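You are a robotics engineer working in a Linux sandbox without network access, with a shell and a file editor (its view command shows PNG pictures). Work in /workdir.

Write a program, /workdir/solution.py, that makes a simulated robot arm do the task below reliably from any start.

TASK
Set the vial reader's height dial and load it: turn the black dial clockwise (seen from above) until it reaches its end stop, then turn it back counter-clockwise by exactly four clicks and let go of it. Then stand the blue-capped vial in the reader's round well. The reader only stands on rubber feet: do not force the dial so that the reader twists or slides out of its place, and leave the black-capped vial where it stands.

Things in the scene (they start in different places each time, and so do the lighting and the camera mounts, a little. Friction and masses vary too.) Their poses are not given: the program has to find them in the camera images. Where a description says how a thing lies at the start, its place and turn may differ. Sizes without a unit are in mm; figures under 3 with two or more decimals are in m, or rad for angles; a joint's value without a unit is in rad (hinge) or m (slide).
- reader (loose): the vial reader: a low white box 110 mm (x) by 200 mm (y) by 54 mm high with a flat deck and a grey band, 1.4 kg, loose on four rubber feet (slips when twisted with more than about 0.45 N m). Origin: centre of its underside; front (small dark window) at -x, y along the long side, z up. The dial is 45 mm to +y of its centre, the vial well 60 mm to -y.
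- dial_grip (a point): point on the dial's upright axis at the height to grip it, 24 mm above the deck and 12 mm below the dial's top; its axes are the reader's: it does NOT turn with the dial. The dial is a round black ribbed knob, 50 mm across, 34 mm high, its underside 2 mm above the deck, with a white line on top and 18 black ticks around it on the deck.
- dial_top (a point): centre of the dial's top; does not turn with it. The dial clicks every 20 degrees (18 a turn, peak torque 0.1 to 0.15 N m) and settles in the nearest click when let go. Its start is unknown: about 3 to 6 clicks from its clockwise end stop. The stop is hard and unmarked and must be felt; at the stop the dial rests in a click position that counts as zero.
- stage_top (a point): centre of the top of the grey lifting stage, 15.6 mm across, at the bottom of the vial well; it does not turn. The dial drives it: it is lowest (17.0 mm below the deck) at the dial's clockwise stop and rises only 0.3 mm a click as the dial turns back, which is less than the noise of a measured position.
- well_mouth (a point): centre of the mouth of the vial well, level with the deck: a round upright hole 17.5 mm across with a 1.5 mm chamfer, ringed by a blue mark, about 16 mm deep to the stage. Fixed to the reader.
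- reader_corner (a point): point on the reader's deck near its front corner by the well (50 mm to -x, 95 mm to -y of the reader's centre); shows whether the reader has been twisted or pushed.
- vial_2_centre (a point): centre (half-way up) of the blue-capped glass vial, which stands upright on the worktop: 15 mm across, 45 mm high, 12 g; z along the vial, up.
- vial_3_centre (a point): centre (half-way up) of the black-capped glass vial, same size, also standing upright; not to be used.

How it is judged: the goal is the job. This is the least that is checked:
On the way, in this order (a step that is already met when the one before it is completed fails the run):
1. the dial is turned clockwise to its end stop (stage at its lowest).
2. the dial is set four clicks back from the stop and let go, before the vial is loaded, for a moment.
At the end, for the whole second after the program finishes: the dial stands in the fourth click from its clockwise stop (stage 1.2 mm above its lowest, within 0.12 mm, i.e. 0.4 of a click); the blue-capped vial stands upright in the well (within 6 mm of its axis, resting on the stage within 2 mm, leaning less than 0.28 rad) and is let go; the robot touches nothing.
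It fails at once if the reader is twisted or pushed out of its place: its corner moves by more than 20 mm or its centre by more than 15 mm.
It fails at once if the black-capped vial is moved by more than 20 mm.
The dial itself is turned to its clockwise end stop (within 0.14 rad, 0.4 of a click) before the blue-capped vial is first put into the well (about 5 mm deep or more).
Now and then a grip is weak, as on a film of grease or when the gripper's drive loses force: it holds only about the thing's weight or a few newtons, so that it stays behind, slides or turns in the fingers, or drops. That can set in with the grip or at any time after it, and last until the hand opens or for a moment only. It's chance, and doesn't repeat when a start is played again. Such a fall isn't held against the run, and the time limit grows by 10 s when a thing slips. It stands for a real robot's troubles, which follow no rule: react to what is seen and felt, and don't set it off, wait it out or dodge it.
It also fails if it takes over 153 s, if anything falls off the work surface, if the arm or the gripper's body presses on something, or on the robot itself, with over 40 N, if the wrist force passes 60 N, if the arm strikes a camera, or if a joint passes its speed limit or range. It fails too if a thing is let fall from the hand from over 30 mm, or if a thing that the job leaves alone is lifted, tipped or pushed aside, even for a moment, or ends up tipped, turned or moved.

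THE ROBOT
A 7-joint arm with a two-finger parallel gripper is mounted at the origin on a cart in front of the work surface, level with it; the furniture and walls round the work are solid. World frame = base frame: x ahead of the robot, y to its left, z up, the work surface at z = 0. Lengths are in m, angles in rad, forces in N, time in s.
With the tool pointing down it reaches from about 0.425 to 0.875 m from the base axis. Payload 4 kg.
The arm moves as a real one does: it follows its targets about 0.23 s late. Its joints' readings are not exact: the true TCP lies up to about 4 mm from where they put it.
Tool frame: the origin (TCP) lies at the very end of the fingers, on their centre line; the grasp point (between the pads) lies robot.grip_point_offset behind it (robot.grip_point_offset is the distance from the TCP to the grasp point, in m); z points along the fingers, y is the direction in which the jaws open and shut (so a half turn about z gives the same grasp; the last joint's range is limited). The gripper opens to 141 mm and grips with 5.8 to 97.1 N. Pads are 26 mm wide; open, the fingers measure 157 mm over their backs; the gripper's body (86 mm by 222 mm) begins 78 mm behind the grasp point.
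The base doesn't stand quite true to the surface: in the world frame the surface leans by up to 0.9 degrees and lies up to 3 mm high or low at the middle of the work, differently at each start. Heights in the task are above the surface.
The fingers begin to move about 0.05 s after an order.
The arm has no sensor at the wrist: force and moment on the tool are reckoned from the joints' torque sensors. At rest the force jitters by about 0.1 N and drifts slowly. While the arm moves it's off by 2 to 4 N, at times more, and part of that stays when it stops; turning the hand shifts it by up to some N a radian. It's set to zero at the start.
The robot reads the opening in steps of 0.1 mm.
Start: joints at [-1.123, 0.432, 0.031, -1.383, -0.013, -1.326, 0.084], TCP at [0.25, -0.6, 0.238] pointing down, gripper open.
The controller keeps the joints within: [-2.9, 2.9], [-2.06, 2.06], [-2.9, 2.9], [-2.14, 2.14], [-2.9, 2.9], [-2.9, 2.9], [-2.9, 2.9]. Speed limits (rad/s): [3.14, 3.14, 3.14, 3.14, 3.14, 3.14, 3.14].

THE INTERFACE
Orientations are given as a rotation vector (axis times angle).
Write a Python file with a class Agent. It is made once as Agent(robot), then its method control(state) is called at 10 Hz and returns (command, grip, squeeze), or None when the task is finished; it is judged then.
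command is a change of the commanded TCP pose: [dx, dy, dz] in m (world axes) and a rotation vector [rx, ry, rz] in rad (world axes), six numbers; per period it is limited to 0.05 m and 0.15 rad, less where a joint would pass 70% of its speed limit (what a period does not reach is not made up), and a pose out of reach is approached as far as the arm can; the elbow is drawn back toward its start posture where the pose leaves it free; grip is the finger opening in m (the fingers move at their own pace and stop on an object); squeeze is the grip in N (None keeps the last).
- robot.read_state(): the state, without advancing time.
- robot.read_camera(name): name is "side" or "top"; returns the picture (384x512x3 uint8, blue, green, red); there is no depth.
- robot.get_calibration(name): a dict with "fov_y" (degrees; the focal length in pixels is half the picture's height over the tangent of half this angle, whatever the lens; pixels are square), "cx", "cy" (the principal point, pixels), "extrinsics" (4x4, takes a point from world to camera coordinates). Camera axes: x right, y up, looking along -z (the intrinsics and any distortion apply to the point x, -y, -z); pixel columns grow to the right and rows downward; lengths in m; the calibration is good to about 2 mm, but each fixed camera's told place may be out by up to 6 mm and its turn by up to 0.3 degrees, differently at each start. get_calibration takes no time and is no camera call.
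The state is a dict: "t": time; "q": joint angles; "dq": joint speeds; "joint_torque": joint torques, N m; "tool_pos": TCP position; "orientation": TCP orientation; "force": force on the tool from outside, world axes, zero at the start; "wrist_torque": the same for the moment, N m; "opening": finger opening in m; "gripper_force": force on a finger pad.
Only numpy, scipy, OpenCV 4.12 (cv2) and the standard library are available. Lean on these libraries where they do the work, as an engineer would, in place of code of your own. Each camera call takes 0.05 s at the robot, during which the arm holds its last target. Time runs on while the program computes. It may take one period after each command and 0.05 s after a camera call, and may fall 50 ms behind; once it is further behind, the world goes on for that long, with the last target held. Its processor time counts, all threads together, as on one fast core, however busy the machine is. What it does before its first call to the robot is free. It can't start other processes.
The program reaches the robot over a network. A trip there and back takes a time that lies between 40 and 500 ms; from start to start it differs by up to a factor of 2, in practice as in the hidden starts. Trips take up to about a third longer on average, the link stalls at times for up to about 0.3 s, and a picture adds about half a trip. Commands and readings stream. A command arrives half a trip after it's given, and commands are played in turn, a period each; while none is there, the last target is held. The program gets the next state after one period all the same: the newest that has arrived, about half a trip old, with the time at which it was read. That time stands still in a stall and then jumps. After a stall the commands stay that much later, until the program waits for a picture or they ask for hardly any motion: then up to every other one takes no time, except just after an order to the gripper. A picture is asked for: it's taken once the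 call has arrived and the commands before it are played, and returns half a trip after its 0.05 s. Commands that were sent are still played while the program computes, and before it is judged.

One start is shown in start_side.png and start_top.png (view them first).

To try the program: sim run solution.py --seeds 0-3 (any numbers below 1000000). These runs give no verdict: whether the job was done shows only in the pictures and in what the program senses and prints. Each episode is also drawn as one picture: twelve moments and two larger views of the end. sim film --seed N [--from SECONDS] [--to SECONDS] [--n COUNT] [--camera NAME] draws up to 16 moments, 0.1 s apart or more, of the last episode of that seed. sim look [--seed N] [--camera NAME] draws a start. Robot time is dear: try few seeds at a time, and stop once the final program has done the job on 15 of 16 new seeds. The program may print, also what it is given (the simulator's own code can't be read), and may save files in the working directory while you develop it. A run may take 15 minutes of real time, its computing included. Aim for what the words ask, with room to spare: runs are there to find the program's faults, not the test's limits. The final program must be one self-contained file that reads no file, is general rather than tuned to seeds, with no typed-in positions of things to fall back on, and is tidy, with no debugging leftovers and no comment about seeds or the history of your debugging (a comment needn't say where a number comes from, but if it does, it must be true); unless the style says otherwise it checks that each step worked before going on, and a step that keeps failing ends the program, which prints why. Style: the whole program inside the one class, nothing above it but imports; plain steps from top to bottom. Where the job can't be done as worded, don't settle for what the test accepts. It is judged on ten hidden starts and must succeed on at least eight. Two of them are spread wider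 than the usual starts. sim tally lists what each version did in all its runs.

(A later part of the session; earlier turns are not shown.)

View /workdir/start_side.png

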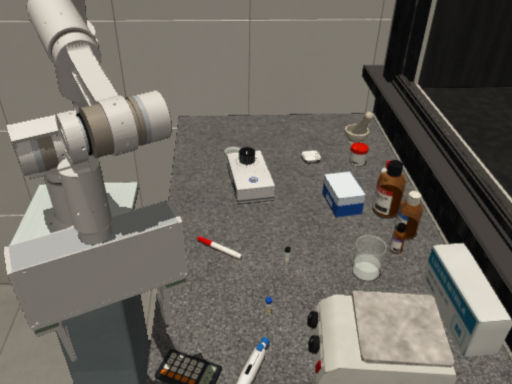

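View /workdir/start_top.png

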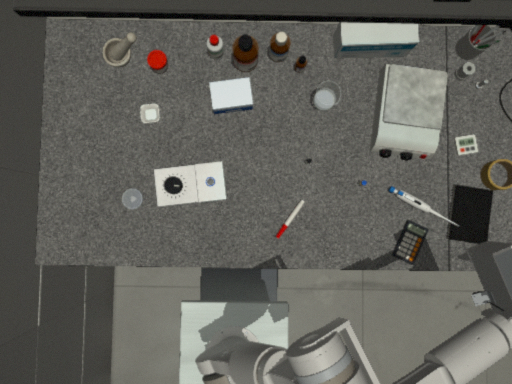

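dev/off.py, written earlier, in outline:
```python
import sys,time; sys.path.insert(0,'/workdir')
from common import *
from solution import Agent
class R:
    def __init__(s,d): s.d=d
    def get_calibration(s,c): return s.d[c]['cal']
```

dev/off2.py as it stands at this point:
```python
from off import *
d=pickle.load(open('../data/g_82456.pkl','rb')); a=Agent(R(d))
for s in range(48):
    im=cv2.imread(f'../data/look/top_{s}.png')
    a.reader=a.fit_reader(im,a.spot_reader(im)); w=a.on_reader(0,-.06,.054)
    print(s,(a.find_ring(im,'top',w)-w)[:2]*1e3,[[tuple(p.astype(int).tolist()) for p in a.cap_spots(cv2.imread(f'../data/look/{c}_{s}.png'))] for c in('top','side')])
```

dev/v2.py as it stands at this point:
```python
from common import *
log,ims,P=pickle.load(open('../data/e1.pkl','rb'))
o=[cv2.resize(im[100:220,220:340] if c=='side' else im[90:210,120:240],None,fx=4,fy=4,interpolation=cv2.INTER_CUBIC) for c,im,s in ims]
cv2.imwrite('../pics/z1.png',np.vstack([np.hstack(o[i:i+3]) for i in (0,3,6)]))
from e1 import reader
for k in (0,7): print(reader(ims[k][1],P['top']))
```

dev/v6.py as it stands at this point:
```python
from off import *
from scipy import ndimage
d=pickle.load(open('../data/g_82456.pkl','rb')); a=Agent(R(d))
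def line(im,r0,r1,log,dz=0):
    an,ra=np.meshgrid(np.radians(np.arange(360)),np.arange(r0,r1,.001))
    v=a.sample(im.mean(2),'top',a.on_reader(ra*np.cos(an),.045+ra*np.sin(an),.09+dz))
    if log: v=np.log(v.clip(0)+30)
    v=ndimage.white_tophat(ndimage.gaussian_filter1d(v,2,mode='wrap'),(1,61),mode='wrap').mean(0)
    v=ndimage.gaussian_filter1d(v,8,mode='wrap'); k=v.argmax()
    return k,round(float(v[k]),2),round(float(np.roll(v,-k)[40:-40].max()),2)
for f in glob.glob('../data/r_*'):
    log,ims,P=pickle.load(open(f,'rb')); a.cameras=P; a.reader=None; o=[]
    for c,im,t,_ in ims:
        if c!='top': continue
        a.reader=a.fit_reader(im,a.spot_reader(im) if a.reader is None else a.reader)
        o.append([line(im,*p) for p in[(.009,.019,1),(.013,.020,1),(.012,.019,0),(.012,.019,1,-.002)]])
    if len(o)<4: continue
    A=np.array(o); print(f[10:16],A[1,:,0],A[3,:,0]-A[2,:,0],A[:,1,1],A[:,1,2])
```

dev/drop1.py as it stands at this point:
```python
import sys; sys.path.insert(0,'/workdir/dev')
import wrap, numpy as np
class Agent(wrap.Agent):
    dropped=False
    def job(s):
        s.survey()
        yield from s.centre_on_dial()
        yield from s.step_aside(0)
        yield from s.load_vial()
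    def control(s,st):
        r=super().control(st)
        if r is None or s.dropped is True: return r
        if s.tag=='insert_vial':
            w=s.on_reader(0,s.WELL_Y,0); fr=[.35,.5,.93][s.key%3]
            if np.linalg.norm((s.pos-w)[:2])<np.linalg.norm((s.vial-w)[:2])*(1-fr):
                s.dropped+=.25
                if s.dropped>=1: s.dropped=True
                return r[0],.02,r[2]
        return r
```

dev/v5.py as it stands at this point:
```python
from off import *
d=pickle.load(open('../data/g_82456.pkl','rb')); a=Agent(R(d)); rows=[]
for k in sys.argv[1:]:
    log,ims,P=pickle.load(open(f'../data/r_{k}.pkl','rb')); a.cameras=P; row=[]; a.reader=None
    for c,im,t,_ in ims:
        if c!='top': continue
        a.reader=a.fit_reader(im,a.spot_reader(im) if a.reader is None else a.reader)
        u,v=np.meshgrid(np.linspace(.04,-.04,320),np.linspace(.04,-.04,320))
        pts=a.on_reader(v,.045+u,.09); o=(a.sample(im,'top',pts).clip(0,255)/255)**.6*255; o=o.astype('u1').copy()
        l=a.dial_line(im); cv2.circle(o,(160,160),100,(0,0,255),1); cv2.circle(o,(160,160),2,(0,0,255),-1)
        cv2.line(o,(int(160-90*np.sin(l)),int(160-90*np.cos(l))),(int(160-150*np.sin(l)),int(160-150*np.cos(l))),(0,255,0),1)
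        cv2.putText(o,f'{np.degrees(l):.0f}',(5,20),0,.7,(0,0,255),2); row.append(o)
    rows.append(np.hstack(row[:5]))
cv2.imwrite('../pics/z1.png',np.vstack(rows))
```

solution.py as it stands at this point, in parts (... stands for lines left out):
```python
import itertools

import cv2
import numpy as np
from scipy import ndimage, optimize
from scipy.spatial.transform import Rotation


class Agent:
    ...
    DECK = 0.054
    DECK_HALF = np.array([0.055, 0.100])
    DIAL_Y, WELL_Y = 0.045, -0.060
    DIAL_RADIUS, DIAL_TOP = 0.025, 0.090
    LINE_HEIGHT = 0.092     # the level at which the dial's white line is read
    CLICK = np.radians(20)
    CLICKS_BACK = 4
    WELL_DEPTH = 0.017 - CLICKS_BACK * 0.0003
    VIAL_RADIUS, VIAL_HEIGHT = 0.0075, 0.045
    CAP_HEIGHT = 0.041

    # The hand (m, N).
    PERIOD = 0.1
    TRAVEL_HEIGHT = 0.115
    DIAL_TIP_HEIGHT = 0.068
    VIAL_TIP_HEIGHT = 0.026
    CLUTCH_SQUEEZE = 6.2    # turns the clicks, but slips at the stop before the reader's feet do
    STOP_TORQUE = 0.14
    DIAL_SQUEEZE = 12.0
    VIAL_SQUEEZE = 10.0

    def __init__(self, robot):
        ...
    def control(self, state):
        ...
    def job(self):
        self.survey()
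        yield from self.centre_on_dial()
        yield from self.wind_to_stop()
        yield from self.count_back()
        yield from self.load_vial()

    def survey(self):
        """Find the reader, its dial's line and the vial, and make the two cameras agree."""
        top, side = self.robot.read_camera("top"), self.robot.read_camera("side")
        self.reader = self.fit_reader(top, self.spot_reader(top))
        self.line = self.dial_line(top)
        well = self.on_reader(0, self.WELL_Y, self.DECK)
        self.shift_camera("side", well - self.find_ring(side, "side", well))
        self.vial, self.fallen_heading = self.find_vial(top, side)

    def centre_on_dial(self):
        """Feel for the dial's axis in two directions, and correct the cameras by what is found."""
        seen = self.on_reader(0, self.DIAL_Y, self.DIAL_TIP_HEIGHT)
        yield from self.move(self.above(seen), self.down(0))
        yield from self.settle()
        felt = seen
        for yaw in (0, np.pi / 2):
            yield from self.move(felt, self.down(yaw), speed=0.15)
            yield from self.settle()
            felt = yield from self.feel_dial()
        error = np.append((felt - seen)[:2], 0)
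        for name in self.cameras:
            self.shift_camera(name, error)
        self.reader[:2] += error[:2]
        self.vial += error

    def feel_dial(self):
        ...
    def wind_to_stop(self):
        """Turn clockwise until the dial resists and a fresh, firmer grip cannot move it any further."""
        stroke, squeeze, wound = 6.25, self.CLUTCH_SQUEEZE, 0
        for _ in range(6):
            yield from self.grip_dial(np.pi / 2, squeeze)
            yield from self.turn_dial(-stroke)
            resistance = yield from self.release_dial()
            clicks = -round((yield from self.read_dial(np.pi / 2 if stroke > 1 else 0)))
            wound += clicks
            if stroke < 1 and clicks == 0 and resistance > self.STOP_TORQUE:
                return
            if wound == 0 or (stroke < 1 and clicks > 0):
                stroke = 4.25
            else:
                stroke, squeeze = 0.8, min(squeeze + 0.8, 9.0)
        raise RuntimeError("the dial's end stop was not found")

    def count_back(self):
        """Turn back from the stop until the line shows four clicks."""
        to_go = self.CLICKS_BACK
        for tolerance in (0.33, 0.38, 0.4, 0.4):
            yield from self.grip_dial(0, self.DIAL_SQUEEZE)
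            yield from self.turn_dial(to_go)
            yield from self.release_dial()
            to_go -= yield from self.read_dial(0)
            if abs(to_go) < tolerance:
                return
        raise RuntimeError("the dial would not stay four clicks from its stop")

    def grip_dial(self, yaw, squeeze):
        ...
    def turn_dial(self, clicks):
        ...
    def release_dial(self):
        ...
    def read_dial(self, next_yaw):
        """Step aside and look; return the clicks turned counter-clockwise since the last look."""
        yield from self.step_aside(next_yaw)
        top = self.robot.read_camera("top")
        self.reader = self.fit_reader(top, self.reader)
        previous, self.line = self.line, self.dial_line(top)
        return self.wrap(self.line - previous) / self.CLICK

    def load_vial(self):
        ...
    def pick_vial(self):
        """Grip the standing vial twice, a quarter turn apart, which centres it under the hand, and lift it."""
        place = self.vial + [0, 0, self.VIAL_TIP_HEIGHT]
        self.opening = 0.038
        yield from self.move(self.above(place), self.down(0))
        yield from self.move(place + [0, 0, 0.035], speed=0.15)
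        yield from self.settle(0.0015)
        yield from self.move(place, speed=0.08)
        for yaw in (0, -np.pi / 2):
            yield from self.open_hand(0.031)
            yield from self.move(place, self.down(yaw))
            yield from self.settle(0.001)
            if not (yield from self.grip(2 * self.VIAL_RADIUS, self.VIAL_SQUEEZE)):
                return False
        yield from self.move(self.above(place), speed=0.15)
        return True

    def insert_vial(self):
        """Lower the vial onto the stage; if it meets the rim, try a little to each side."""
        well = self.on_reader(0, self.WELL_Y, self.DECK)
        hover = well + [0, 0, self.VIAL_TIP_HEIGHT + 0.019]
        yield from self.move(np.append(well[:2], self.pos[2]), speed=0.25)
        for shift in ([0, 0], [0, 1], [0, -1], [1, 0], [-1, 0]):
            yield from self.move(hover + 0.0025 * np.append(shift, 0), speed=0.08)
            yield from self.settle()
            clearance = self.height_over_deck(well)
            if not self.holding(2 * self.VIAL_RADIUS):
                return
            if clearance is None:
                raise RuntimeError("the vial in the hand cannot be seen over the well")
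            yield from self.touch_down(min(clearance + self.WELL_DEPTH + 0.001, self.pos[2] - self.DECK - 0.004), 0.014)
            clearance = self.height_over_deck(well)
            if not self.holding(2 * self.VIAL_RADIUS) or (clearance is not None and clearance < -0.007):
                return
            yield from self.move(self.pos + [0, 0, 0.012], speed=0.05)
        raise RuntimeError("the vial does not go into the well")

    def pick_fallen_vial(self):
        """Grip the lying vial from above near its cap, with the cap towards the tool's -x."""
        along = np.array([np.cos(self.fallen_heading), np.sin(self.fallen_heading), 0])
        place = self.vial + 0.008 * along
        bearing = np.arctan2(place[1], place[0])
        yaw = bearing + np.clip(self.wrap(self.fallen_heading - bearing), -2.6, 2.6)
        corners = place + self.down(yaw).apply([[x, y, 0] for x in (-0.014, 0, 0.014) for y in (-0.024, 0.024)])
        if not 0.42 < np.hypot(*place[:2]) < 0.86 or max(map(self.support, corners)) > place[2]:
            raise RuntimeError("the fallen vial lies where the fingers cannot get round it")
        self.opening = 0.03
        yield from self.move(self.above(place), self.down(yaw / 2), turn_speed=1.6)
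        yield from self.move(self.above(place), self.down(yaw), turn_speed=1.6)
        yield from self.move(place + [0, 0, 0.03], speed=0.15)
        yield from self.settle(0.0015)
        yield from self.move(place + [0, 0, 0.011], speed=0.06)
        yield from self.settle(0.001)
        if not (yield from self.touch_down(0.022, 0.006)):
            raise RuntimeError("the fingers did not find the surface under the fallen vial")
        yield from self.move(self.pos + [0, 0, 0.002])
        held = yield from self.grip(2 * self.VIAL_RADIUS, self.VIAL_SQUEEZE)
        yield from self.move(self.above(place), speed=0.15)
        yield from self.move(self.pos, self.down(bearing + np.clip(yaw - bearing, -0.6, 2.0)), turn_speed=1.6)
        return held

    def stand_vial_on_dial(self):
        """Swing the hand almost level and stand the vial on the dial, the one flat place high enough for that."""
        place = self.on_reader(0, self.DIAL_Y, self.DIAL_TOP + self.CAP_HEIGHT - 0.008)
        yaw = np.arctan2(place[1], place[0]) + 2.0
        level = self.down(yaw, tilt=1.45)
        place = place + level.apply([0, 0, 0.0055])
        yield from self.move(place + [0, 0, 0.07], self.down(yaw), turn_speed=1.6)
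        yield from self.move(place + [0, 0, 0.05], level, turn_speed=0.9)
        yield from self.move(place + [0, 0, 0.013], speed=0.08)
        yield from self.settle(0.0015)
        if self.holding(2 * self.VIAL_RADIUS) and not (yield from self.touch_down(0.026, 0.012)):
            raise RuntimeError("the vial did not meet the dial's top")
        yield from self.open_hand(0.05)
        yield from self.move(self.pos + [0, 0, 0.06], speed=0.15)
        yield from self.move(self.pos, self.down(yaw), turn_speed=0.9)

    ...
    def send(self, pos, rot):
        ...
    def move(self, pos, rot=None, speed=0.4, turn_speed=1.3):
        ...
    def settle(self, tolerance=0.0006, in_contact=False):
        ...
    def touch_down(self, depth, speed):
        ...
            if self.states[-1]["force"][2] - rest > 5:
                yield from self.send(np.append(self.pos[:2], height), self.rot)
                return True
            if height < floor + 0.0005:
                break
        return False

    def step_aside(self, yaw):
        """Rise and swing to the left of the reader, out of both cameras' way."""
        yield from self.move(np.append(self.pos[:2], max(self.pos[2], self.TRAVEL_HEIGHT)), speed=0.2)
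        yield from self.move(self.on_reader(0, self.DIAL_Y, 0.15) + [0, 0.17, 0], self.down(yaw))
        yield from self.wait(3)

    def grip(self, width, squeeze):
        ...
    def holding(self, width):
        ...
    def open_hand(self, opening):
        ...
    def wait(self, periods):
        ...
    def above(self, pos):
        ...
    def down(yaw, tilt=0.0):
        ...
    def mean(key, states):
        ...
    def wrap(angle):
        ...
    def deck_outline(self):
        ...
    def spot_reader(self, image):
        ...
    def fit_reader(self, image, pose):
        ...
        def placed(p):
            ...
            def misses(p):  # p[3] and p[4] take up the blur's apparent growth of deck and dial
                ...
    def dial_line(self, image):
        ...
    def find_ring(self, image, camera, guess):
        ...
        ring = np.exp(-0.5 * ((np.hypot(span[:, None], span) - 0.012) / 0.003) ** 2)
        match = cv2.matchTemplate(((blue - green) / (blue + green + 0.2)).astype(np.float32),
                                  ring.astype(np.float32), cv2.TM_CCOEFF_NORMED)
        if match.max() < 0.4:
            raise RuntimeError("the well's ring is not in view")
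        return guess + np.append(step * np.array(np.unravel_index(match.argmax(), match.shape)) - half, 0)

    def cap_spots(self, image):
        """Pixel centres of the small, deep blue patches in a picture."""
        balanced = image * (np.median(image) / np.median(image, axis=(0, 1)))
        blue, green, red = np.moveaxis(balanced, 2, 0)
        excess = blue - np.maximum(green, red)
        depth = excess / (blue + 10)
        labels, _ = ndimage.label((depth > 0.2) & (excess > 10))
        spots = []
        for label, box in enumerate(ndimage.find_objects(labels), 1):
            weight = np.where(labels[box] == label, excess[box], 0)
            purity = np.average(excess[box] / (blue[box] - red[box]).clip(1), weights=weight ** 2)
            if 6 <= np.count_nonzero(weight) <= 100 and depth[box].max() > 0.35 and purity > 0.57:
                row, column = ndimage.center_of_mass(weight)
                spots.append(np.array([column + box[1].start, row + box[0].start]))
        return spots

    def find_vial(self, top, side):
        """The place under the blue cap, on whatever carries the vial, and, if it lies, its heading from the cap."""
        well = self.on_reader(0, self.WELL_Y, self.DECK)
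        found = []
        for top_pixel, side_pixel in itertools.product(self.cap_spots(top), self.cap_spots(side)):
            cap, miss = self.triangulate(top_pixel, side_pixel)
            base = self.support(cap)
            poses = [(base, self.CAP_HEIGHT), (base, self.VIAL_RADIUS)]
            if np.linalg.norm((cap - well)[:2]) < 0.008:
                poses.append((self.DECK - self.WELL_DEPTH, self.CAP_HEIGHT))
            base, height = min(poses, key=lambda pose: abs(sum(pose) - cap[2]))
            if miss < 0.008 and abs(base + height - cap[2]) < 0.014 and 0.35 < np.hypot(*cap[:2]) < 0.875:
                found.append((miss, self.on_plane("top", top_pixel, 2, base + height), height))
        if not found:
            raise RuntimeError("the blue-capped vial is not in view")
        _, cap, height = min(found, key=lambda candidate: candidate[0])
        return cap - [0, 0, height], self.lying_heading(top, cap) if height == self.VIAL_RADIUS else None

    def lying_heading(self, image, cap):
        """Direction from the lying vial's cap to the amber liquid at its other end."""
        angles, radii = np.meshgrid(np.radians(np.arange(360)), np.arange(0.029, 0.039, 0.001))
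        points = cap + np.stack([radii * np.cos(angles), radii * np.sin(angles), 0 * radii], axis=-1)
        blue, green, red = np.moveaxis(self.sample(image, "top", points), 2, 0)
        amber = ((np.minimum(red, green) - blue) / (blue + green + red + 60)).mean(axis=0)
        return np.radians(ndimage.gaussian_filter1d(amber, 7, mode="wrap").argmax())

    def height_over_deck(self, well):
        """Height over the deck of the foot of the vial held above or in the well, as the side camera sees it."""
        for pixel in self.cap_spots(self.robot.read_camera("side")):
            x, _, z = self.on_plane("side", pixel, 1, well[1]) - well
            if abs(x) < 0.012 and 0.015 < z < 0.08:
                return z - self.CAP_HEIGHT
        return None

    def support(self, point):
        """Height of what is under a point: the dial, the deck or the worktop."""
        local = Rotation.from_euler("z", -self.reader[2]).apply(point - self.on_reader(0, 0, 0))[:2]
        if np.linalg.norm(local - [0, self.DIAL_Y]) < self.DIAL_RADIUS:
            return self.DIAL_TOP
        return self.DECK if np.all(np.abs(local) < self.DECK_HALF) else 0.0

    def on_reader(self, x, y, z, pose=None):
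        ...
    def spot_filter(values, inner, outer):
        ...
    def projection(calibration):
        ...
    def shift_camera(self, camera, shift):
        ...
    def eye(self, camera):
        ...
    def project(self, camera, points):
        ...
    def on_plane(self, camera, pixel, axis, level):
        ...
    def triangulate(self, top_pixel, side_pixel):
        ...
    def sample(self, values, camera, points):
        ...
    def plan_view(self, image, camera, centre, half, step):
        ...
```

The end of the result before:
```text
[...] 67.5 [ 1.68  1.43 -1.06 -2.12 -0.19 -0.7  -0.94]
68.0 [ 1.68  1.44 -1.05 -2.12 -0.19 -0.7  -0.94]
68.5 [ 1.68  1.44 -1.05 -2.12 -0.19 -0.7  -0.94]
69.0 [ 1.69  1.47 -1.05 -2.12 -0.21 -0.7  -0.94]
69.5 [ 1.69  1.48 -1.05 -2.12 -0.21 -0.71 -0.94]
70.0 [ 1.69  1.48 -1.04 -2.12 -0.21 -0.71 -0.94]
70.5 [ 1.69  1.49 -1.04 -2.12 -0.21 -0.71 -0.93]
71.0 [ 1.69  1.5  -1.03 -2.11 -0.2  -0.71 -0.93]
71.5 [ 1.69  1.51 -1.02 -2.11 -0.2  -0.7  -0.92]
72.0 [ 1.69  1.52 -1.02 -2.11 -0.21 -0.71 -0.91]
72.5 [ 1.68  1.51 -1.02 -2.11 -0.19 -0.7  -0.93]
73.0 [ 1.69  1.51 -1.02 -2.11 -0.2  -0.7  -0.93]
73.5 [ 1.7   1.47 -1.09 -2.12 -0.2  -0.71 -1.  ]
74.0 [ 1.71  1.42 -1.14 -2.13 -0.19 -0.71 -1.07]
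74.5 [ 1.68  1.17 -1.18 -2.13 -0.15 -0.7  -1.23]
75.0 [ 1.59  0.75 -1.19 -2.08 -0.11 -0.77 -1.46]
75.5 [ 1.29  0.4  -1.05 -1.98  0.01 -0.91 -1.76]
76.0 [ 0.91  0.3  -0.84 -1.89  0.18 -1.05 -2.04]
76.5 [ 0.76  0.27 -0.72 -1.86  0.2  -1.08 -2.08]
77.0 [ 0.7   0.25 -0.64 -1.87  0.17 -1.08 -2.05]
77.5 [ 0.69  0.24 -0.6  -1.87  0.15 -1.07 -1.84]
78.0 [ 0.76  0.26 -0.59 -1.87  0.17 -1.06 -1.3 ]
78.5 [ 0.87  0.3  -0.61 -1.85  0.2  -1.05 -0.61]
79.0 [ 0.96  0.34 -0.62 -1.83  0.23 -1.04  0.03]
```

```bash
cd /workdir; for s in $(seq 48 139); do f=$(sim look --seed $s --camera top | sed 's/picture: //'); mv $f data/look/top_$s.png; done; cd dev; cat > off3.py <<'E'
from off import *
from scipy import ndimage
d=pickle.load(open('../data/g_82456.pkl','rb')); a=Agent(R(d)); res=[]; crops=[]
for s in range(140):
    im=cv2.imread(f'../data/look/top_{s}.png')
    try:
        a.reader=a.fit_reader(im,a.spot_reader(im)); l=a.dial_line(im)
        w=a.on_reader(0,-.06,.054); ring=np.linalg.norm(a.find_ring(im,'top',w)-w)
    except RuntimeError as e: print(s,e); continue
    sp=[p for p in a.cap_spots(im) if p[0]>255 or p[1]>130]
    if len(sp)!=1 or ring>.004 or not 235<np.degrees(l)<312: print('odd',s,sp,ring,np.degrees(l))
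    c=a.on_plane('top',sp[-1],2,.041)
    v=np.log(a.plan_view(im,'top',c,.1,.001).mean(2)+10); k=-a.spot_filter(v,6,13); yy,xx=np.mgrid[-100:101,-100:101]; k[np.hypot(xx,yy)<20]=0
    i=np.unravel_index(k.argmax(),k.shape); db=np.hypot(i[0]-100,i[1]-100) if k.max()>.55 else 999
    loc=np.array([[np.cos(a.reader[2]),np.sin(a.reader[2])],[-np.sin(a.reader[2]),np.cos(a.reader[2])]])@(c[:2]-a.reader[:2])
    dr=np.linalg.norm((np.abs(loc)-[.055,.1]).clip(0))*1e3
    res.append((s,db,dr,*c[:2],*a.on_reader(0,.045,0)[:2],np.degrees(a.reader[2]))); crops.append(a.plan_view(im,'top',c,.1,.001)[::-1,::-1].astype('u1'))
r=np.array(res); print(r.min(0),r.max(0)); 
print(r[np.argsort(r[:,1])[:10],:2].round().T); print(r[np.argsort(r[:,2])[:6]][:,[0,2]].round().T)
ix=list(np.argsort(r[:,1])[:8])+list(np.argsort(r[:,2])[:4])+list(np.argsort(r[:,4])[:8])+list(np.argsort(-r[:,3])[:4])
o=[cv2.putText(crops[i].copy(),str(int(r[i,0])),(3,15),0,.5,(0,255,255)) for i in ix]
cv2.imwrite('../pics/z1.png',np.vstack([np.hstack(o[i:i+8]) for i in (0,8,16)]))
for f in glob.glob('../data/r_*'):
    log,ims,P=pickle.load(open(f,'rb')); out=[]
    for c,im,t,_ in ims:
        if c!='side': continue
        b=im*(np.median(im)/np.median(im,axis=(0,1))); ex=b[...,0]-b[...,1:].max(2); dp=ex/(b[...,0]+10)
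        for p in a.cap_spots(im):
            if p[0]<340: x,y=p.round().astype(int); out.append(f'{dp[y-3:y+4,x-3:x+4].max():.2f}/{ex[y-3:y+4,x-3:x+4].max():.0f}')
    print(f,out,'free g',max(l['gripper_force'] for l in log if l['opening']>.07))
E
python3 off3.py
```

View /workdir/pics/z1.png

```text
[  0.      43.4166  40.0757   0.369   -0.4536   0.4221  -0.0273 -40.4864] [139.     999.     483.6383   0.7045  -0.052    0.6597   0.2902  39.1144]
[[  5.   8.  67.  22. 132.  39.  11.  76.  28.  44.]
 [ 43.  50.  52.  53.  54.  54.  54.  55.  57.  61.]]
[[128.  49. 107.  60.  45. 129.]
 [ 40.  44.  50.  56.  61.  70.]]
../data/r_43317.pkl ['0.52/110', '0.52/107'] free g 0.0
../data/r_83153.pkl ['0.54/134', '0.52/73', '0.52/70', '0.53/121'] free g 0.0
../data/r_82456.pkl ['0.53/107', '0.50/50', '0.50/50', '0.52/101'] free g 0.0
../data/r_89087.pkl ['0.51/97', '0.51/120'] free g 0.0
../data/r_91111.pkl ['0.53/128', '0.35/35', '0.36/36', '0.43/107'] free g 0.0
../data/r_1095.pkl ['0.52/122', '0.50/60', '0.51/112', '0.51/58', '0.51/62', '0.50/59', '0.53/113'] free g 0.0
../data/r_65923.pkl ['0.54/109', '0.52/94', '0.52/96', '0.53/99', '0.51/50', '0.51/52', '0.52/106'] free g 0.0
../data/r_51528.pkl ['0.53/113', '0.51/47', '0.49/45', '0.54/108'] free g 0.0
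../data/r_87116.pkl ['0.53/112', '0.52/57', '0.51/55', '0.52/105'] free g 0.0
```

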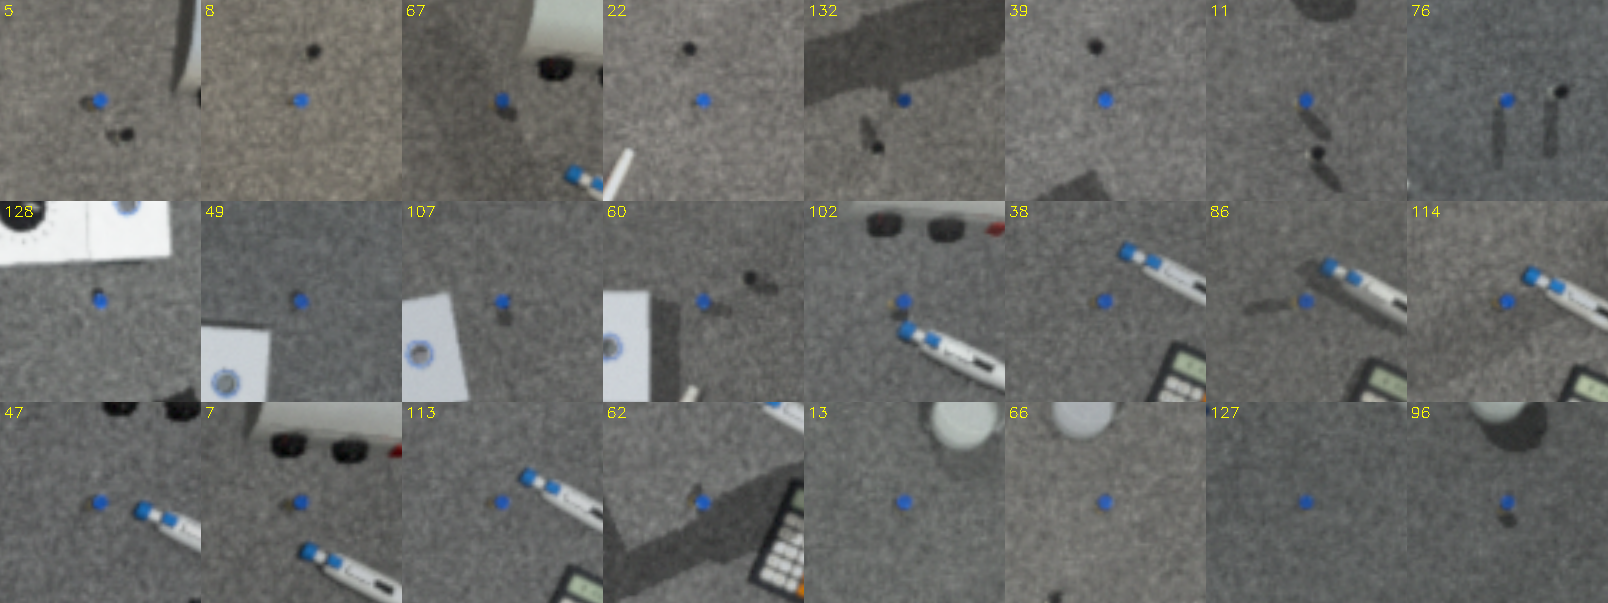

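```bash
cd /workdir; python3 - <<'E'
s=open('solution.py').read()
def between(a,b,new):
    global s
    i=s.index(a); j=s.index(b,i); s=s[:i]+new+s[j:]
s=s.replace("import itertools\n\n","")
s=s.replace("TRAVEL_HEIGHT = 0.115","TRAVEL_HEIGHT = 0.125").replace("VIAL_TIP_HEIGHT = 0.026","VIAL_TIP_HEIGHT = 0.027")
between('    def cap_spots','    def height_over_deck','''    def cap_spots(self, image):
        """Pixel centres of the small, pure blue patches in a picture, the deepest and most solid first."""
        balanced = image * (np.median(image) / np.median(image, axis=(0, 1)))
        blue, green, red = np.moveaxis(balanced, 2, 0)
        excess = blue - np.maximum(green, red)
        depth = excess / (blue + 10)
        solid = ndimage.minimum_filter(depth, 3)
        labels, _ = ndimage.label((depth > 0.2) & (excess > 10))
        spots = []
        for label, box in enumerate(ndimage.find_objects(labels), 1):
            weight = np.where(labels[box] == label, excess[box], 0)
            purity = np.average(excess[box] / (blue[box] - red[box]).clip(1), weights=weight ** 2)
            if max(weight.shape) <= 13 and solid[box].max() > 0.15 and purity > 0.57:
                row, column = ndimage.center_of_mass(weight)
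                spots.append((solid[box].max(), np.array([column + box[1].start, row + box[0].start])))
        return [pixel for _, pixel in sorted(spots, key=lambda spot: -spot[0])]

    def find_vial(self, top, side):
        """The place under the blue cap, on whatever carries the vial, and, if it lies, its heading from the cap."""
        pixel = next(iter(self.cap_spots(top)), None)
        if pixel is None:
            raise RuntimeError("the blue-capped vial is not in view")
        rough = self.on_plane("top", pixel, 2, self.DECK)
        base = self.support(rough)
        heading, amber = self.lying_heading(top, self.on_plane("top", pixel, 2, base + self.VIAL_RADIUS))
        poses = [(base, self.CAP_HEIGHT, None), (base, self.VIAL_RADIUS, heading)]
        if np.linalg.norm(rough - self.on_reader(0, self.WELL_Y, self.DECK)) < 0.014:
            poses.append((self.DECK - self.WELL_DEPTH, self.CAP_HEIGHT, None))

        # The side camera tells the cap's height; where it cannot see the cap, the liquid shows a lying vial.
        sightings = [self.triangulate(pixel, side_pixel) for side_pixel in self.cap_spots(side)]
        sightings = [(miss, cap[2]) for cap, miss in sightings if miss < 0.008 and -0.015 < cap[2] - base < 0.06]
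        if sightings:
            base, height, heading = min(poses, key=lambda pose: abs(pose[0] + pose[1] - min(sightings)[1]))
        else:
            base, height, heading = poses[1] if amber > 0.03 else poses[0]
        return self.on_plane("top", pixel, 2, base + height) - [0, 0, height], heading

    def lying_heading(self, image, cap):
        """Direction from a lying vial's cap to the amber liquid at its other end, and how amber that is."""
        angles, radii = np.meshgrid(np.radians(np.arange(360)), np.arange(0.029, 0.039, 0.001))
        points = cap + np.stack([radii * np.cos(angles), radii * np.sin(angles), 0 * radii], axis=-1)
        blue, green, red = np.moveaxis(self.sample(image, "top", points), 2, 0)
        amber = ((np.minimum(red, green) - blue) / (blue + green + red + 60)).mean(axis=0)
        amber = ndimage.gaussian_filter1d(amber - np.median(amber), 7, mode="wrap")
        return np.radians(amber.argmax()), amber.max()

''')
between('    def survey','    def centre_on_dial','''    def survey(self):
        """Find the reader and its dial's line, and make the two cameras agree on the well."""
        top, side = self.robot.read_camera("top"), self.robot.read_camera("side")
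        self.reader = self.fit_reader(top, self.spot_reader(top))
        self.line = self.dial_line(top)
        well = self.on_reader(0, self.WELL_Y, self.DECK)
        self.shift_camera("side", well - self.find_ring(side, "side", well))

''')
s=s.replace("        self.vial += error\n","")
between('        stroke, squeeze, wound','    def count_back','''        stroke, squeeze, wound, stalls = 6.25, self.CLUTCH_SQUEEZE, 0, 0
        for _ in range(6):
            testing = stroke < 1
            yield from self.grip_dial(np.pi / 2, squeeze)
            yield from self.turn_dial(-stroke)
            resistance = yield from self.release_dial()
            clicks = -round((yield from self.read_dial(0 if testing else np.pi / 2)))
            wound += clicks
            stalls = stalls + 1 if testing and clicks == 0 else 0
            if resistance * stalls > self.STOP_TORQUE:
                return
            stroke = 4.25 if wound == 0 or (testing and clicks > 0) else 0.8
            squeeze = min(squeeze + 0.8, 8.0)
        raise RuntimeError("the dial's end stop was not found")

''')
between('''        yield from self.step_aside(next_yaw)''','    def insert_vial','''        top = yield from self.look(next_yaw)
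        previous, self.line = self.line, self.dial_line(top)
        return self.wrap(self.line - previous) / self.CLICK

    def look(self, next_yaw):
        """Rise, swing to the left of the reader, out of both cameras' way, and take a top picture."""
        yield from self.move(np.append(self.pos[:2], max(self.pos[2], self.TRAVEL_HEIGHT)), speed=0.2)
        yield from self.move(self.on_reader(0, self.DIAL_Y, 0.15) + [0, 0.17, 0], self.down(next_yaw))
        yield from self.wait(3)
        top = self.robot.read_camera("top")
        self.reader = self.fit_reader(top, self.reader)
        return top

    def load_vial(self):
        """Put the vial into the well and look; if it stayed behind or fell, go on from where it is."""
        vial, heading = self.find_vial(self.robot.read_camera("top"), self.robot.read_camera("side"))
        for _ in range(5):
            if heading is not None:
                if (yield from self.pick_fallen_vial(vial, heading)):
                    yield from self.stand_vial_on_dial()
            elif (yield from self.pick_vial(vial)):
                yield from self.insert_vial()
            yield from self.open_hand(0.036)
            top = yield from self.look(0)
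            vial, heading = self.find_vial(top, self.robot.read_camera("side"))
            if np.linalg.norm(vial - self.on_reader(0, self.WELL_Y, self.DECK - self.WELL_DEPTH)) < 0.008:
                if abs(self.wrap(self.dial_line(top) - self.line)) > self.CLICK / 2:
                    raise RuntimeError("the dial has moved since it was set")
                return
        raise RuntimeError("the vial could not be put into the well")

    def pick_vial(self, vial):
        """Grip the standing vial twice, a quarter turn apart, which centres it under the hand, and lift it."""
        place = vial + [0, 0, self.VIAL_TIP_HEIGHT]
        self.check_room(place, 0)
        self.check_room(place, -np.pi / 2)
        self.opening = 0.036
        yield from self.move(self.above(place), self.down(0))
        yield from self.move(place + [0, 0, 0.035], speed=0.15)
        yield from self.settle(0.0015)
        yield from self.move(place, speed=0.08)
        for yaw in (0, -np.pi / 2):
            yield from self.move(place, self.down(yaw))
            yield from self.settle(0.001)
            if not (yield from self.grip(2 * self.VIAL_RADIUS, self.VIAL_SQUEEZE)):
                return False
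            if yaw == 0:
                yield from self.open_hand(0.029)
        yield from self.move(self.above(place), speed=0.15)
        return True

    def check_room(self, place, yaw):
        fingers = place + self.down(yaw).apply([[x, y, 0] for x in (-0.014, 0, 0.014) for y in (-0.025, 0.025)])
        if not 0.4 < np.hypot(*place[:2]) < 0.875 or max(map(self.support, fingers)) > place[2]:
            raise RuntimeError("the vial is out of reach, or too near the reader for the fingers")

''')
between('    def insert_vial','''        self.opening = 0.03
''','''    def insert_vial(self):
        """Lower the vial onto the stage; if it meets the rim, try a little to each side."""
        well = self.on_reader(0, self.WELL_Y, self.DECK)
        hover = well + [0, 0, self.VIAL_TIP_HEIGHT + 0.019]
        yield from self.move(np.append(well[:2], self.pos[2]), speed=0.25)
        for shift in ([0, 0, 0], [0, 1, 0], [0, -1, 0], [1, 0, 0], [-1, 0, 0]):
            yield from self.move(hover + 0.0025 * np.array(shift), speed=0.08)
            yield from self.settle()
            height = yield from self.held_vial_height(well)
            if height is None:
                return
            yield from self.touch_down(min(height + self.WELL_DEPTH + 0.001, self.pos[2] - self.DECK - 0.004), 0.014)
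            height = yield from self.held_vial_height(well)
            if height is None or height < -0.007:
                return
            yield from self.move(self.pos + [0, 0, 0.012], speed=0.05)
        raise RuntimeError("the vial does not go into the well")

    def held_vial_height(self, well):
        """Height of the held vial's foot over the deck, seen from the side; None if the vial has been lost."""
        for _ in range(3):
            if not self.holding(2 * self.VIAL_RADIUS):
                return None
            for pixel in self.cap_spots(self.robot.read_camera("side")):
                x, _, z = self.on_plane("side", pixel, 1, well[1]) - well
                if abs(x) < 0.012 and 0.015 < z < 0.085:
                    return z - self.CAP_HEIGHT
            yield from self.wait(3)
        raise RuntimeError("the vial in the hand cannot be seen over the well")

    def pick_fallen_vial(self, vial, heading):
        """Grip the lying vial from above near its cap, with the cap towards the tool's -x."""
        place = vial + 0.008 * np.array([np.cos(heading), np.sin(heading), 0])
        bearing = np.arctan2(place[1], place[0])
        yaw = bearing + np.clip(self.wrap(heading - bearing), -2.6, 2.6)    # the last joint's range
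        self.check_room(place, yaw)
''')
between('    def height_over_deck','    def support','')
between('    def step_aside','    def grip(','')
s=s.replace('''        yaw = np.arctan2(place[1], place[0]) + 2.0
''','''        radius, hand, wrist = np.hypot(*place[:2]), 0.45, 0.6   # come from the left, the wrist at a handy radius
        yaw = np.arctan2(place[1], place[0]) + np.arccos((wrist ** 2 - radius ** 2 - hand ** 2) / (2 * radius * hand))
''')
s=s.replace("np.clip(yaw - bearing, -0.6, 2.0)","np.clip(yaw - bearing, 0, 2.0)")
s=s.replace("yield from self.touch_down(0.022, 0.006)","yield from self.touch_down(0.022, 0.005)")
s=s.replace("yield from self.move(self.pos + [0, 0, 0.002])\n","yield from self.move(self.pos + [0, 0, 0.003])\n        yield from self.wait(3)\n")
open('solution.py','w').write(s)
E
sed -i "s/height_over_deck/held_vial_height/" dev/wrap.py; sed -i "s/s.step_aside(0)/s.look(0)/; s/w=s.on_reader(0,s.WELL_Y,0); fr/w=s.on_reader(0,s.WELL_Y,0); s.vial=getattr(s,'vial',s.pos.copy()); fr/" dev/drop1.py
cd dev; cat > off4.py <<'E'
from off import *
from scipy import ndimage
d=pickle.load(open('../data/g_82456.pkl','rb')); a=Agent(R(d)); S=[];A=[];Rr=[]
def solid(im,p):
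    b=im*(np.median(im)/np.median(im,axis=(0,1))); dp=ndimage.minimum_filter((b[...,0]-b[...,1:].max(2))/(b[...,0]+10),3); x,y=p.round().astype(int); return round(dp[y-2:y+3,x-2:x+3].max(),2)
for s in range(140):
    im=cv2.imread(f'../data/look/top_{s}.png'); sp=a.cap_spots(im)
    if not(sp[0][0]>255 or sp[0][1]>130): print('BAD',s)
    S.append([solid(im,sp[0]),solid(im,sp[1]) if len(sp)>1 else 0]); A.append(a.lying_heading(im,a.on_plane('top',sp[0],2,.0075))[1]); Rr.append(np.hypot(*a.on_plane('top',sp[0],2,.041)[:2]))
S=np.array(S); print(np.sort(S[:,0])[:5],np.sort(S[:,1])[-5:],np.sort(A)[-5:],np.sort(Rr)[:5],np.argsort(Rr)[:5])
for f in glob.glob('../data/r_*'):
    log,ims,P=pickle.load(open(f,'rb')); a.cameras=P
    print(f[10:],'side',[[solid(im,p) for p in a.cap_spots(im)] for c,im,t,_ in ims if c=='side'],'top',[([solid(im,p) for p in a.cap_spots(im)],round(a.lying_heading(im,a.on_plane('top',a.cap_spots(im)[0],2,.0075))[1],3)) for c,im,t,_ in ims if c=='top'][-3:])
log,ims,P=pickle.load(open('../data/e1.pkl','rb')); a.cameras=P; print(a.on_plane('side',np.array([282,120.5]),1,.185+.015-.07)[2]-.0687)
E
python3 off4.py | sed 's/np.float[0-9]*//g'
```

```text
[0.33 0.33 0.36 0.38 0.38] [0.27 0.27 0.27 0.28 0.28] [0.0036 0.0036 0.0037 0.0039 0.0065] [0.418  0.4247 0.4372 0.4434 0.4507] [ 73 139  29 115  45]
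43317.pkl side [[(0.49), (0.26)], [(0.33), (0.26)]] top [([(0.43), (0.27)], (0.002)), ([(0.3), (0.23)], (0.03))]
83153.pkl side [[(0.52), (0.31)], [(0.41), (0.32)], [(0.37), (0.32)], [(0.31), (0.29)]] top [([(0.44), (0.2), (0.19)], (0.002)), ([(0.44), (0.19), (0.17)], (0.003)), ([(0.39), (0.17), (0.16)], (0.002))]
82456.pkl side [[(0.48)], [(0.39), (0.27)], [(0.28), (0.32)], [(0.27), (0.27)]] top [([(0.4)], (0.002)), ([(0.4)], (0.002)), ([(0.4)], (0.001))]
89087.pkl side [[(0.49)], [(0.41)]] top [([(0.35)], (0.003)), ([(0.33)], (0.029))]
91111.pkl side [[(0.5), (0.25)], [(0.28), (0.25)], [(0.3), (0.25)], [(0.31), (0.25)]] top [([(0.46), (0.23)], (0.002)), ([(0.46)], (0.001)), ([(0.44)], (0.001))]
1095.pkl side [[(0.49), (0.3)], [(0.3), (0.27)], [(0.29), (0.24)], [(0.32), (0.31)], [(0.44)], [(0.39), (0.3)], [(0.46), (0.3)]] top [([(0.29), (0.26), (0.23)], (0.035)), ([(0.43)], (0.005)), ([(0.45), (0.24)], (0.006))]
65923.pkl side [[(0.53), (0.36)], [(0.35), (0.33)], [(0.35), (0.33)], [(0.49), (0.35)], [(0.47), (0.35)], [(0.43), (0.35)], [(0.43), (0.35)]] top [([(0.36)], (0.03)), ([(0.47), (0.31)], (0.003)), ([(0.42)], (0.001))]
51528.pkl side [[(0.51), (0.25)], [(0.34), (0.27)], [(0.41), (0.26)], [(0.39), (0.25)]] top [([(0.43), (0.23), (0.25)], (0.002)), ([(0.44), (0.24)], (0.001)), ([(0.43), (0.22)], (0.001))]
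87116.pkl side [[(0.51), (0.35)], [(0.34), (0.33)], [(0.36), (0.33)], [(0.35), (0.33)]] top [([(0.4), (0.27)], (0.002)), ([(0.4)], (0.002)), ([(0.44), (0.25)], (0.004))]
0.1503559753850675
```

```bash
cd /workdir; python3 - <<'E'
s=open('solution.py').read()
def between(a,b,new):
    global s
    i=s.index(a); j=s.index(b,i); s=s[:i]+new+s[j:]
s=s.replace("        solid = ndimage.minimum_filter(depth, 3)\n","        roundness = self.spot_filter(excess.clip(0) / (blue + 60), 2.3, 5)\n")
s=s.replace("solid[box].max() > 0.15","roundness[box].max() > 0.09").replace("solid[box].max()","roundness[box].max()")
s=s.replace("the deepest and most solid first","the most like a cap first")
between('    def find_vial','    def lying_heading','''    def find_vial(self, top, side):
        """The place under the blue cap, on whatever carries the vial, and, if it lies, its heading from the cap."""
        top_spots, side_spots = self.cap_spots(top), self.cap_spots(side)
        if not top_spots:
            raise RuntimeError("the blue-capped vial is not in view")
        pairs = [(pixel, *self.triangulate(pixel, other)) for pixel in top_spots for other in side_spots]
        sightings = [(pixel, cap[2]) for pixel, cap, miss in pairs
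                     if miss < 0.008 and -0.015 < cap[2] - self.support(cap) < 0.06 and np.hypot(*cap[:2]) < 0.8]
        pixel, cap_z = sightings[0] if sightings else (top_spots[0], None)

        rough = self.on_plane("top", pixel, 2, self.DECK if cap_z is None else cap_z)
        base = self.support(rough)
        heading, amber = self.lying_heading(top, self.on_plane("top", pixel, 2, base + self.VIAL_RADIUS))
        poses = [(base, self.CAP_HEIGHT, None), (base, self.VIAL_RADIUS, heading)]
        if np.linalg.norm((rough - self.on_reader(0, self.WELL_Y, 0))[:2]) < 0.008:
            poses.append((self.DECK - self.WELL_DEPTH, self.CAP_HEIGHT, None))
        if cap_z is None:   # hidden from the side camera: only a lying vial shows its liquid beside the cap
            base, height, heading = poses[1] if amber > 0.016 else poses[0]
        else:
            base, height, heading = min(poses, key=lambda pose: abs(pose[0] + pose[1] - cap_z))
        return self.on_plane("top", pixel, 2, base + height) - [0, 0, height], heading

''')
open('solution.py','w').write(s)
E
cd dev; python3 - <<'E'
s=open('off4.py').read()
s=s.replace("dp=ndimage.minimum_filter((b[...,0]-b[...,1:].max(2))/(b[...,0]+10),3)","dp=a.spot_filter((b[...,0]-b[...,1:].max(2)).clip(0)/(b[...,0]+60),2.3,5)")
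s=s[:s.index("log,ims,P=pickle.load(open('../data/e1")]+"""    a.reader=None
    for i,(c,im,t,_) in enumerate(ims[:-1]):
        if c=='top' and ims[i+1][0]=='side': a.reader=a.fit_reader(im,a.spot_reader(im) if a.reader is None else a.reader); print('     ',a.find_vial(im,ims[i+1][1]),a.find_vial(im,im*0+99))
"""
open('off4.py','w').write(s)
E
python3 off4.py | sed 's/np.float[0-9]*//g'
```

```text
[0.23 0.23 0.23 0.24 0.25] [0.11 0.11 0.12 0.13 0.13] [0.0036 0.0036 0.0037 0.0039 0.0065] [0.418  0.4247 0.4372 0.4434 0.4507] [ 73 139  29 115  45]
43317.pkl side [[(0.29), (0.15)], [(0.25), (0.15)]] top [([(0.29), (0.1)], (0.002)), ([(0.25), (0.1)], (0.03))]
      (array([ 0.4979, -0.1973, -0.    ]), None) (array([ 0.4979, -0.1973, -0.    ]), None)
      (array([ 0.4867, -0.092 ,  0.    ]), (5.6374134839416845)) (array([ 0.4867, -0.092 ,  0.    ]), (5.6374134839416845))
83153.pkl side [[(0.26), (0.17)], [(0.24), (0.17)], [(0.21), (0.17)], [(0.2), (0.17)]] top [([(0.29)], (0.002)), ([(0.29)], (0.003)), ([(0.22)], (0.002))]
      (array([ 0.4382, -0.4327, -0.    ]), None) (array([ 0.4382, -0.4327, -0.    ]), None)
      (array([ 0.4382, -0.4326, -0.    ]), None) (array([ 0.4382, -0.4326, -0.    ]), None)
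      (array([0.5611, 0.0375, 0.0382]), None) (array([0.5588, 0.0365, 0.054 ]), None)
82456.pkl side [[(0.29)], [(0.2), (0.17)], [(0.19), (0.18)], [(0.21), (0.18)]] top [([(0.27)], (0.002)), ([(0.27)], (0.002)), ([(0.26)], (0.001))]
      (array([ 0.5901, -0.1715, -0.    ]), None) (array([ 0.5901, -0.1715, -0.    ]), None)
      (array([ 0.59  , -0.1715, -0.    ]), None) (array([ 0.59  , -0.1715, -0.    ]), None)
      (array([0.5459, 0.1104, 0.0382]), None) (array([0.5442, 0.1086, 0.054 ]), None)
89087.pkl side [[(0.24)], [(0.3)]] top [([(0.23)], (0.003)), ([(0.21)], (0.029))]
      (array([ 0.5218, -0.4222, -0.    ]), None) (array([ 0.5218, -0.4222, -0.    ]), None)
      (array([ 0.6165, -0.0631,  0.    ]), (2.9845130209103035)) (array([ 0.6165, -0.0631,  0.    ]), (2.9845130209103035))
91111.pkl side [[(0.26), (0.14)], [(0.15), (0.13)], [(0.15), (0.13)], [(0.19), (0.14)]] top [([(0.29), (0.09)], (0.002)), ([(0.29)], (0.001)), ([(0.23)], (0.001))]
      (array([ 0.5381, -0.4471, -0.    ]), None) (array([ 0.5381, -0.4471, -0.    ]), None)
      (array([ 0.5381, -0.447 , -0.    ]), None) (array([ 0.5381, -0.447 , -0.    ]), None)
      (array([0.5695, 0.0509, 0.0382]), None) (array([0.5674, 0.0497, 0.054 ]), None)
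1095.pkl side [[(0.3), (0.18)], [(0.19), (0.18)], [(0.23), (0.18)], [(0.22), (0.18)], [(0.24)], [(0.2), (0.18)], [(0.29), (0.18)]] top [([(0.23), (0.1), (0.1)], (0.035)), ([(0.24)], (0.005)), ([(0.26), (0.1)], (0.006))]
      (array([ 0.6203, -0.2615, -0.    ]), None) (array([ 0.6203, -0.2615, -0.    ]), None)
      (array([ 0.6818, -0.1278,  0.    ]), (3.8920842319473548)) (array([ 0.6818, -0.1278,  0.    ]), (3.8920842319473548))
      (array([0.6193, 0.149 , 0.09  ]), None) (array([0.6193, 0.149 , 0.09  ]), None)
      (array([0.6221, 0.0358, 0.0382]), None) (array([0.6192, 0.0346, 0.054 ]), None)
65923.pkl side [[(0.27), (0.2)], [(0.25), (0.19)], [(0.25), (0.19)], [(0.29), (0.19)], [(0.24), (0.19)], [(0.22), (0.19)], [(0.28), (0.19)]] top [([(0.24)], (0.03)), ([(0.28), (0.13)], (0.003)), ([(0.23)], (0.001))]
      (array([ 0.5334, -0.3382, -0.    ]), None) (array([ 0.5334, -0.3382, -0.    ]), None)
      (array([ 0.5557, -0.1682,  0.    ]), (4.328416544945937)) (array([ 0.5557, -0.1682,  0.    ]), (4.328416544945937))
      (array([0.4397, 0.0289, 0.09  ]), None) (array([0.4397, 0.0289, 0.09  ]), None)
      (array([ 0.487 , -0.0781,  0.0382]), None) (array([ 0.4856, -0.0776,  0.054 ]), None)
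51528.pkl side [[(0.31), (0.15)], [(0.2), (0.16)], [(0.21), (0.16)], [(0.25), (0.16)]] top [([(0.29), (0.11), (0.1)], (0.002)), ([(0.29), (0.1)], (0.001)), ([(0.24), (0.11)], (0.001))]
      (array([ 0.4586, -0.2548, -0.    ]), None) (array([ 0.4586, -0.2548, -0.    ]), None)
      (array([ 0.4586, -0.2548, -0.    ]), None) (array([ 0.4586, -0.2548, -0.    ]), None)
      (array([ 0.551 , -0.0172,  0.0382]), None) (array([ 0.5491, -0.0175,  0.054 ]), None)
87116.pkl side [[(0.3), (0.18)], [(0.21), (0.18)], [(0.21), (0.18)], [(0.22), (0.18)]] top [([(0.27), (0.1)], (0.002)), ([(0.27)], (0.002)), ([(0.24), (0.1)], (0.004))]
      (array([ 0.4683, -0.2025, -0.    ]), None) (array([ 0.4683, -0.2025, -0.    ]), None)
      (array([ 0.4685, -0.2025, -0.    ]), None) (array([ 0.4685, -0.2025, -0.    ]), None)
      (array([0.6157, 0.0761, 0.0382]), None) (array([0.6134, 0.0747, 0.054 ]), None)
```

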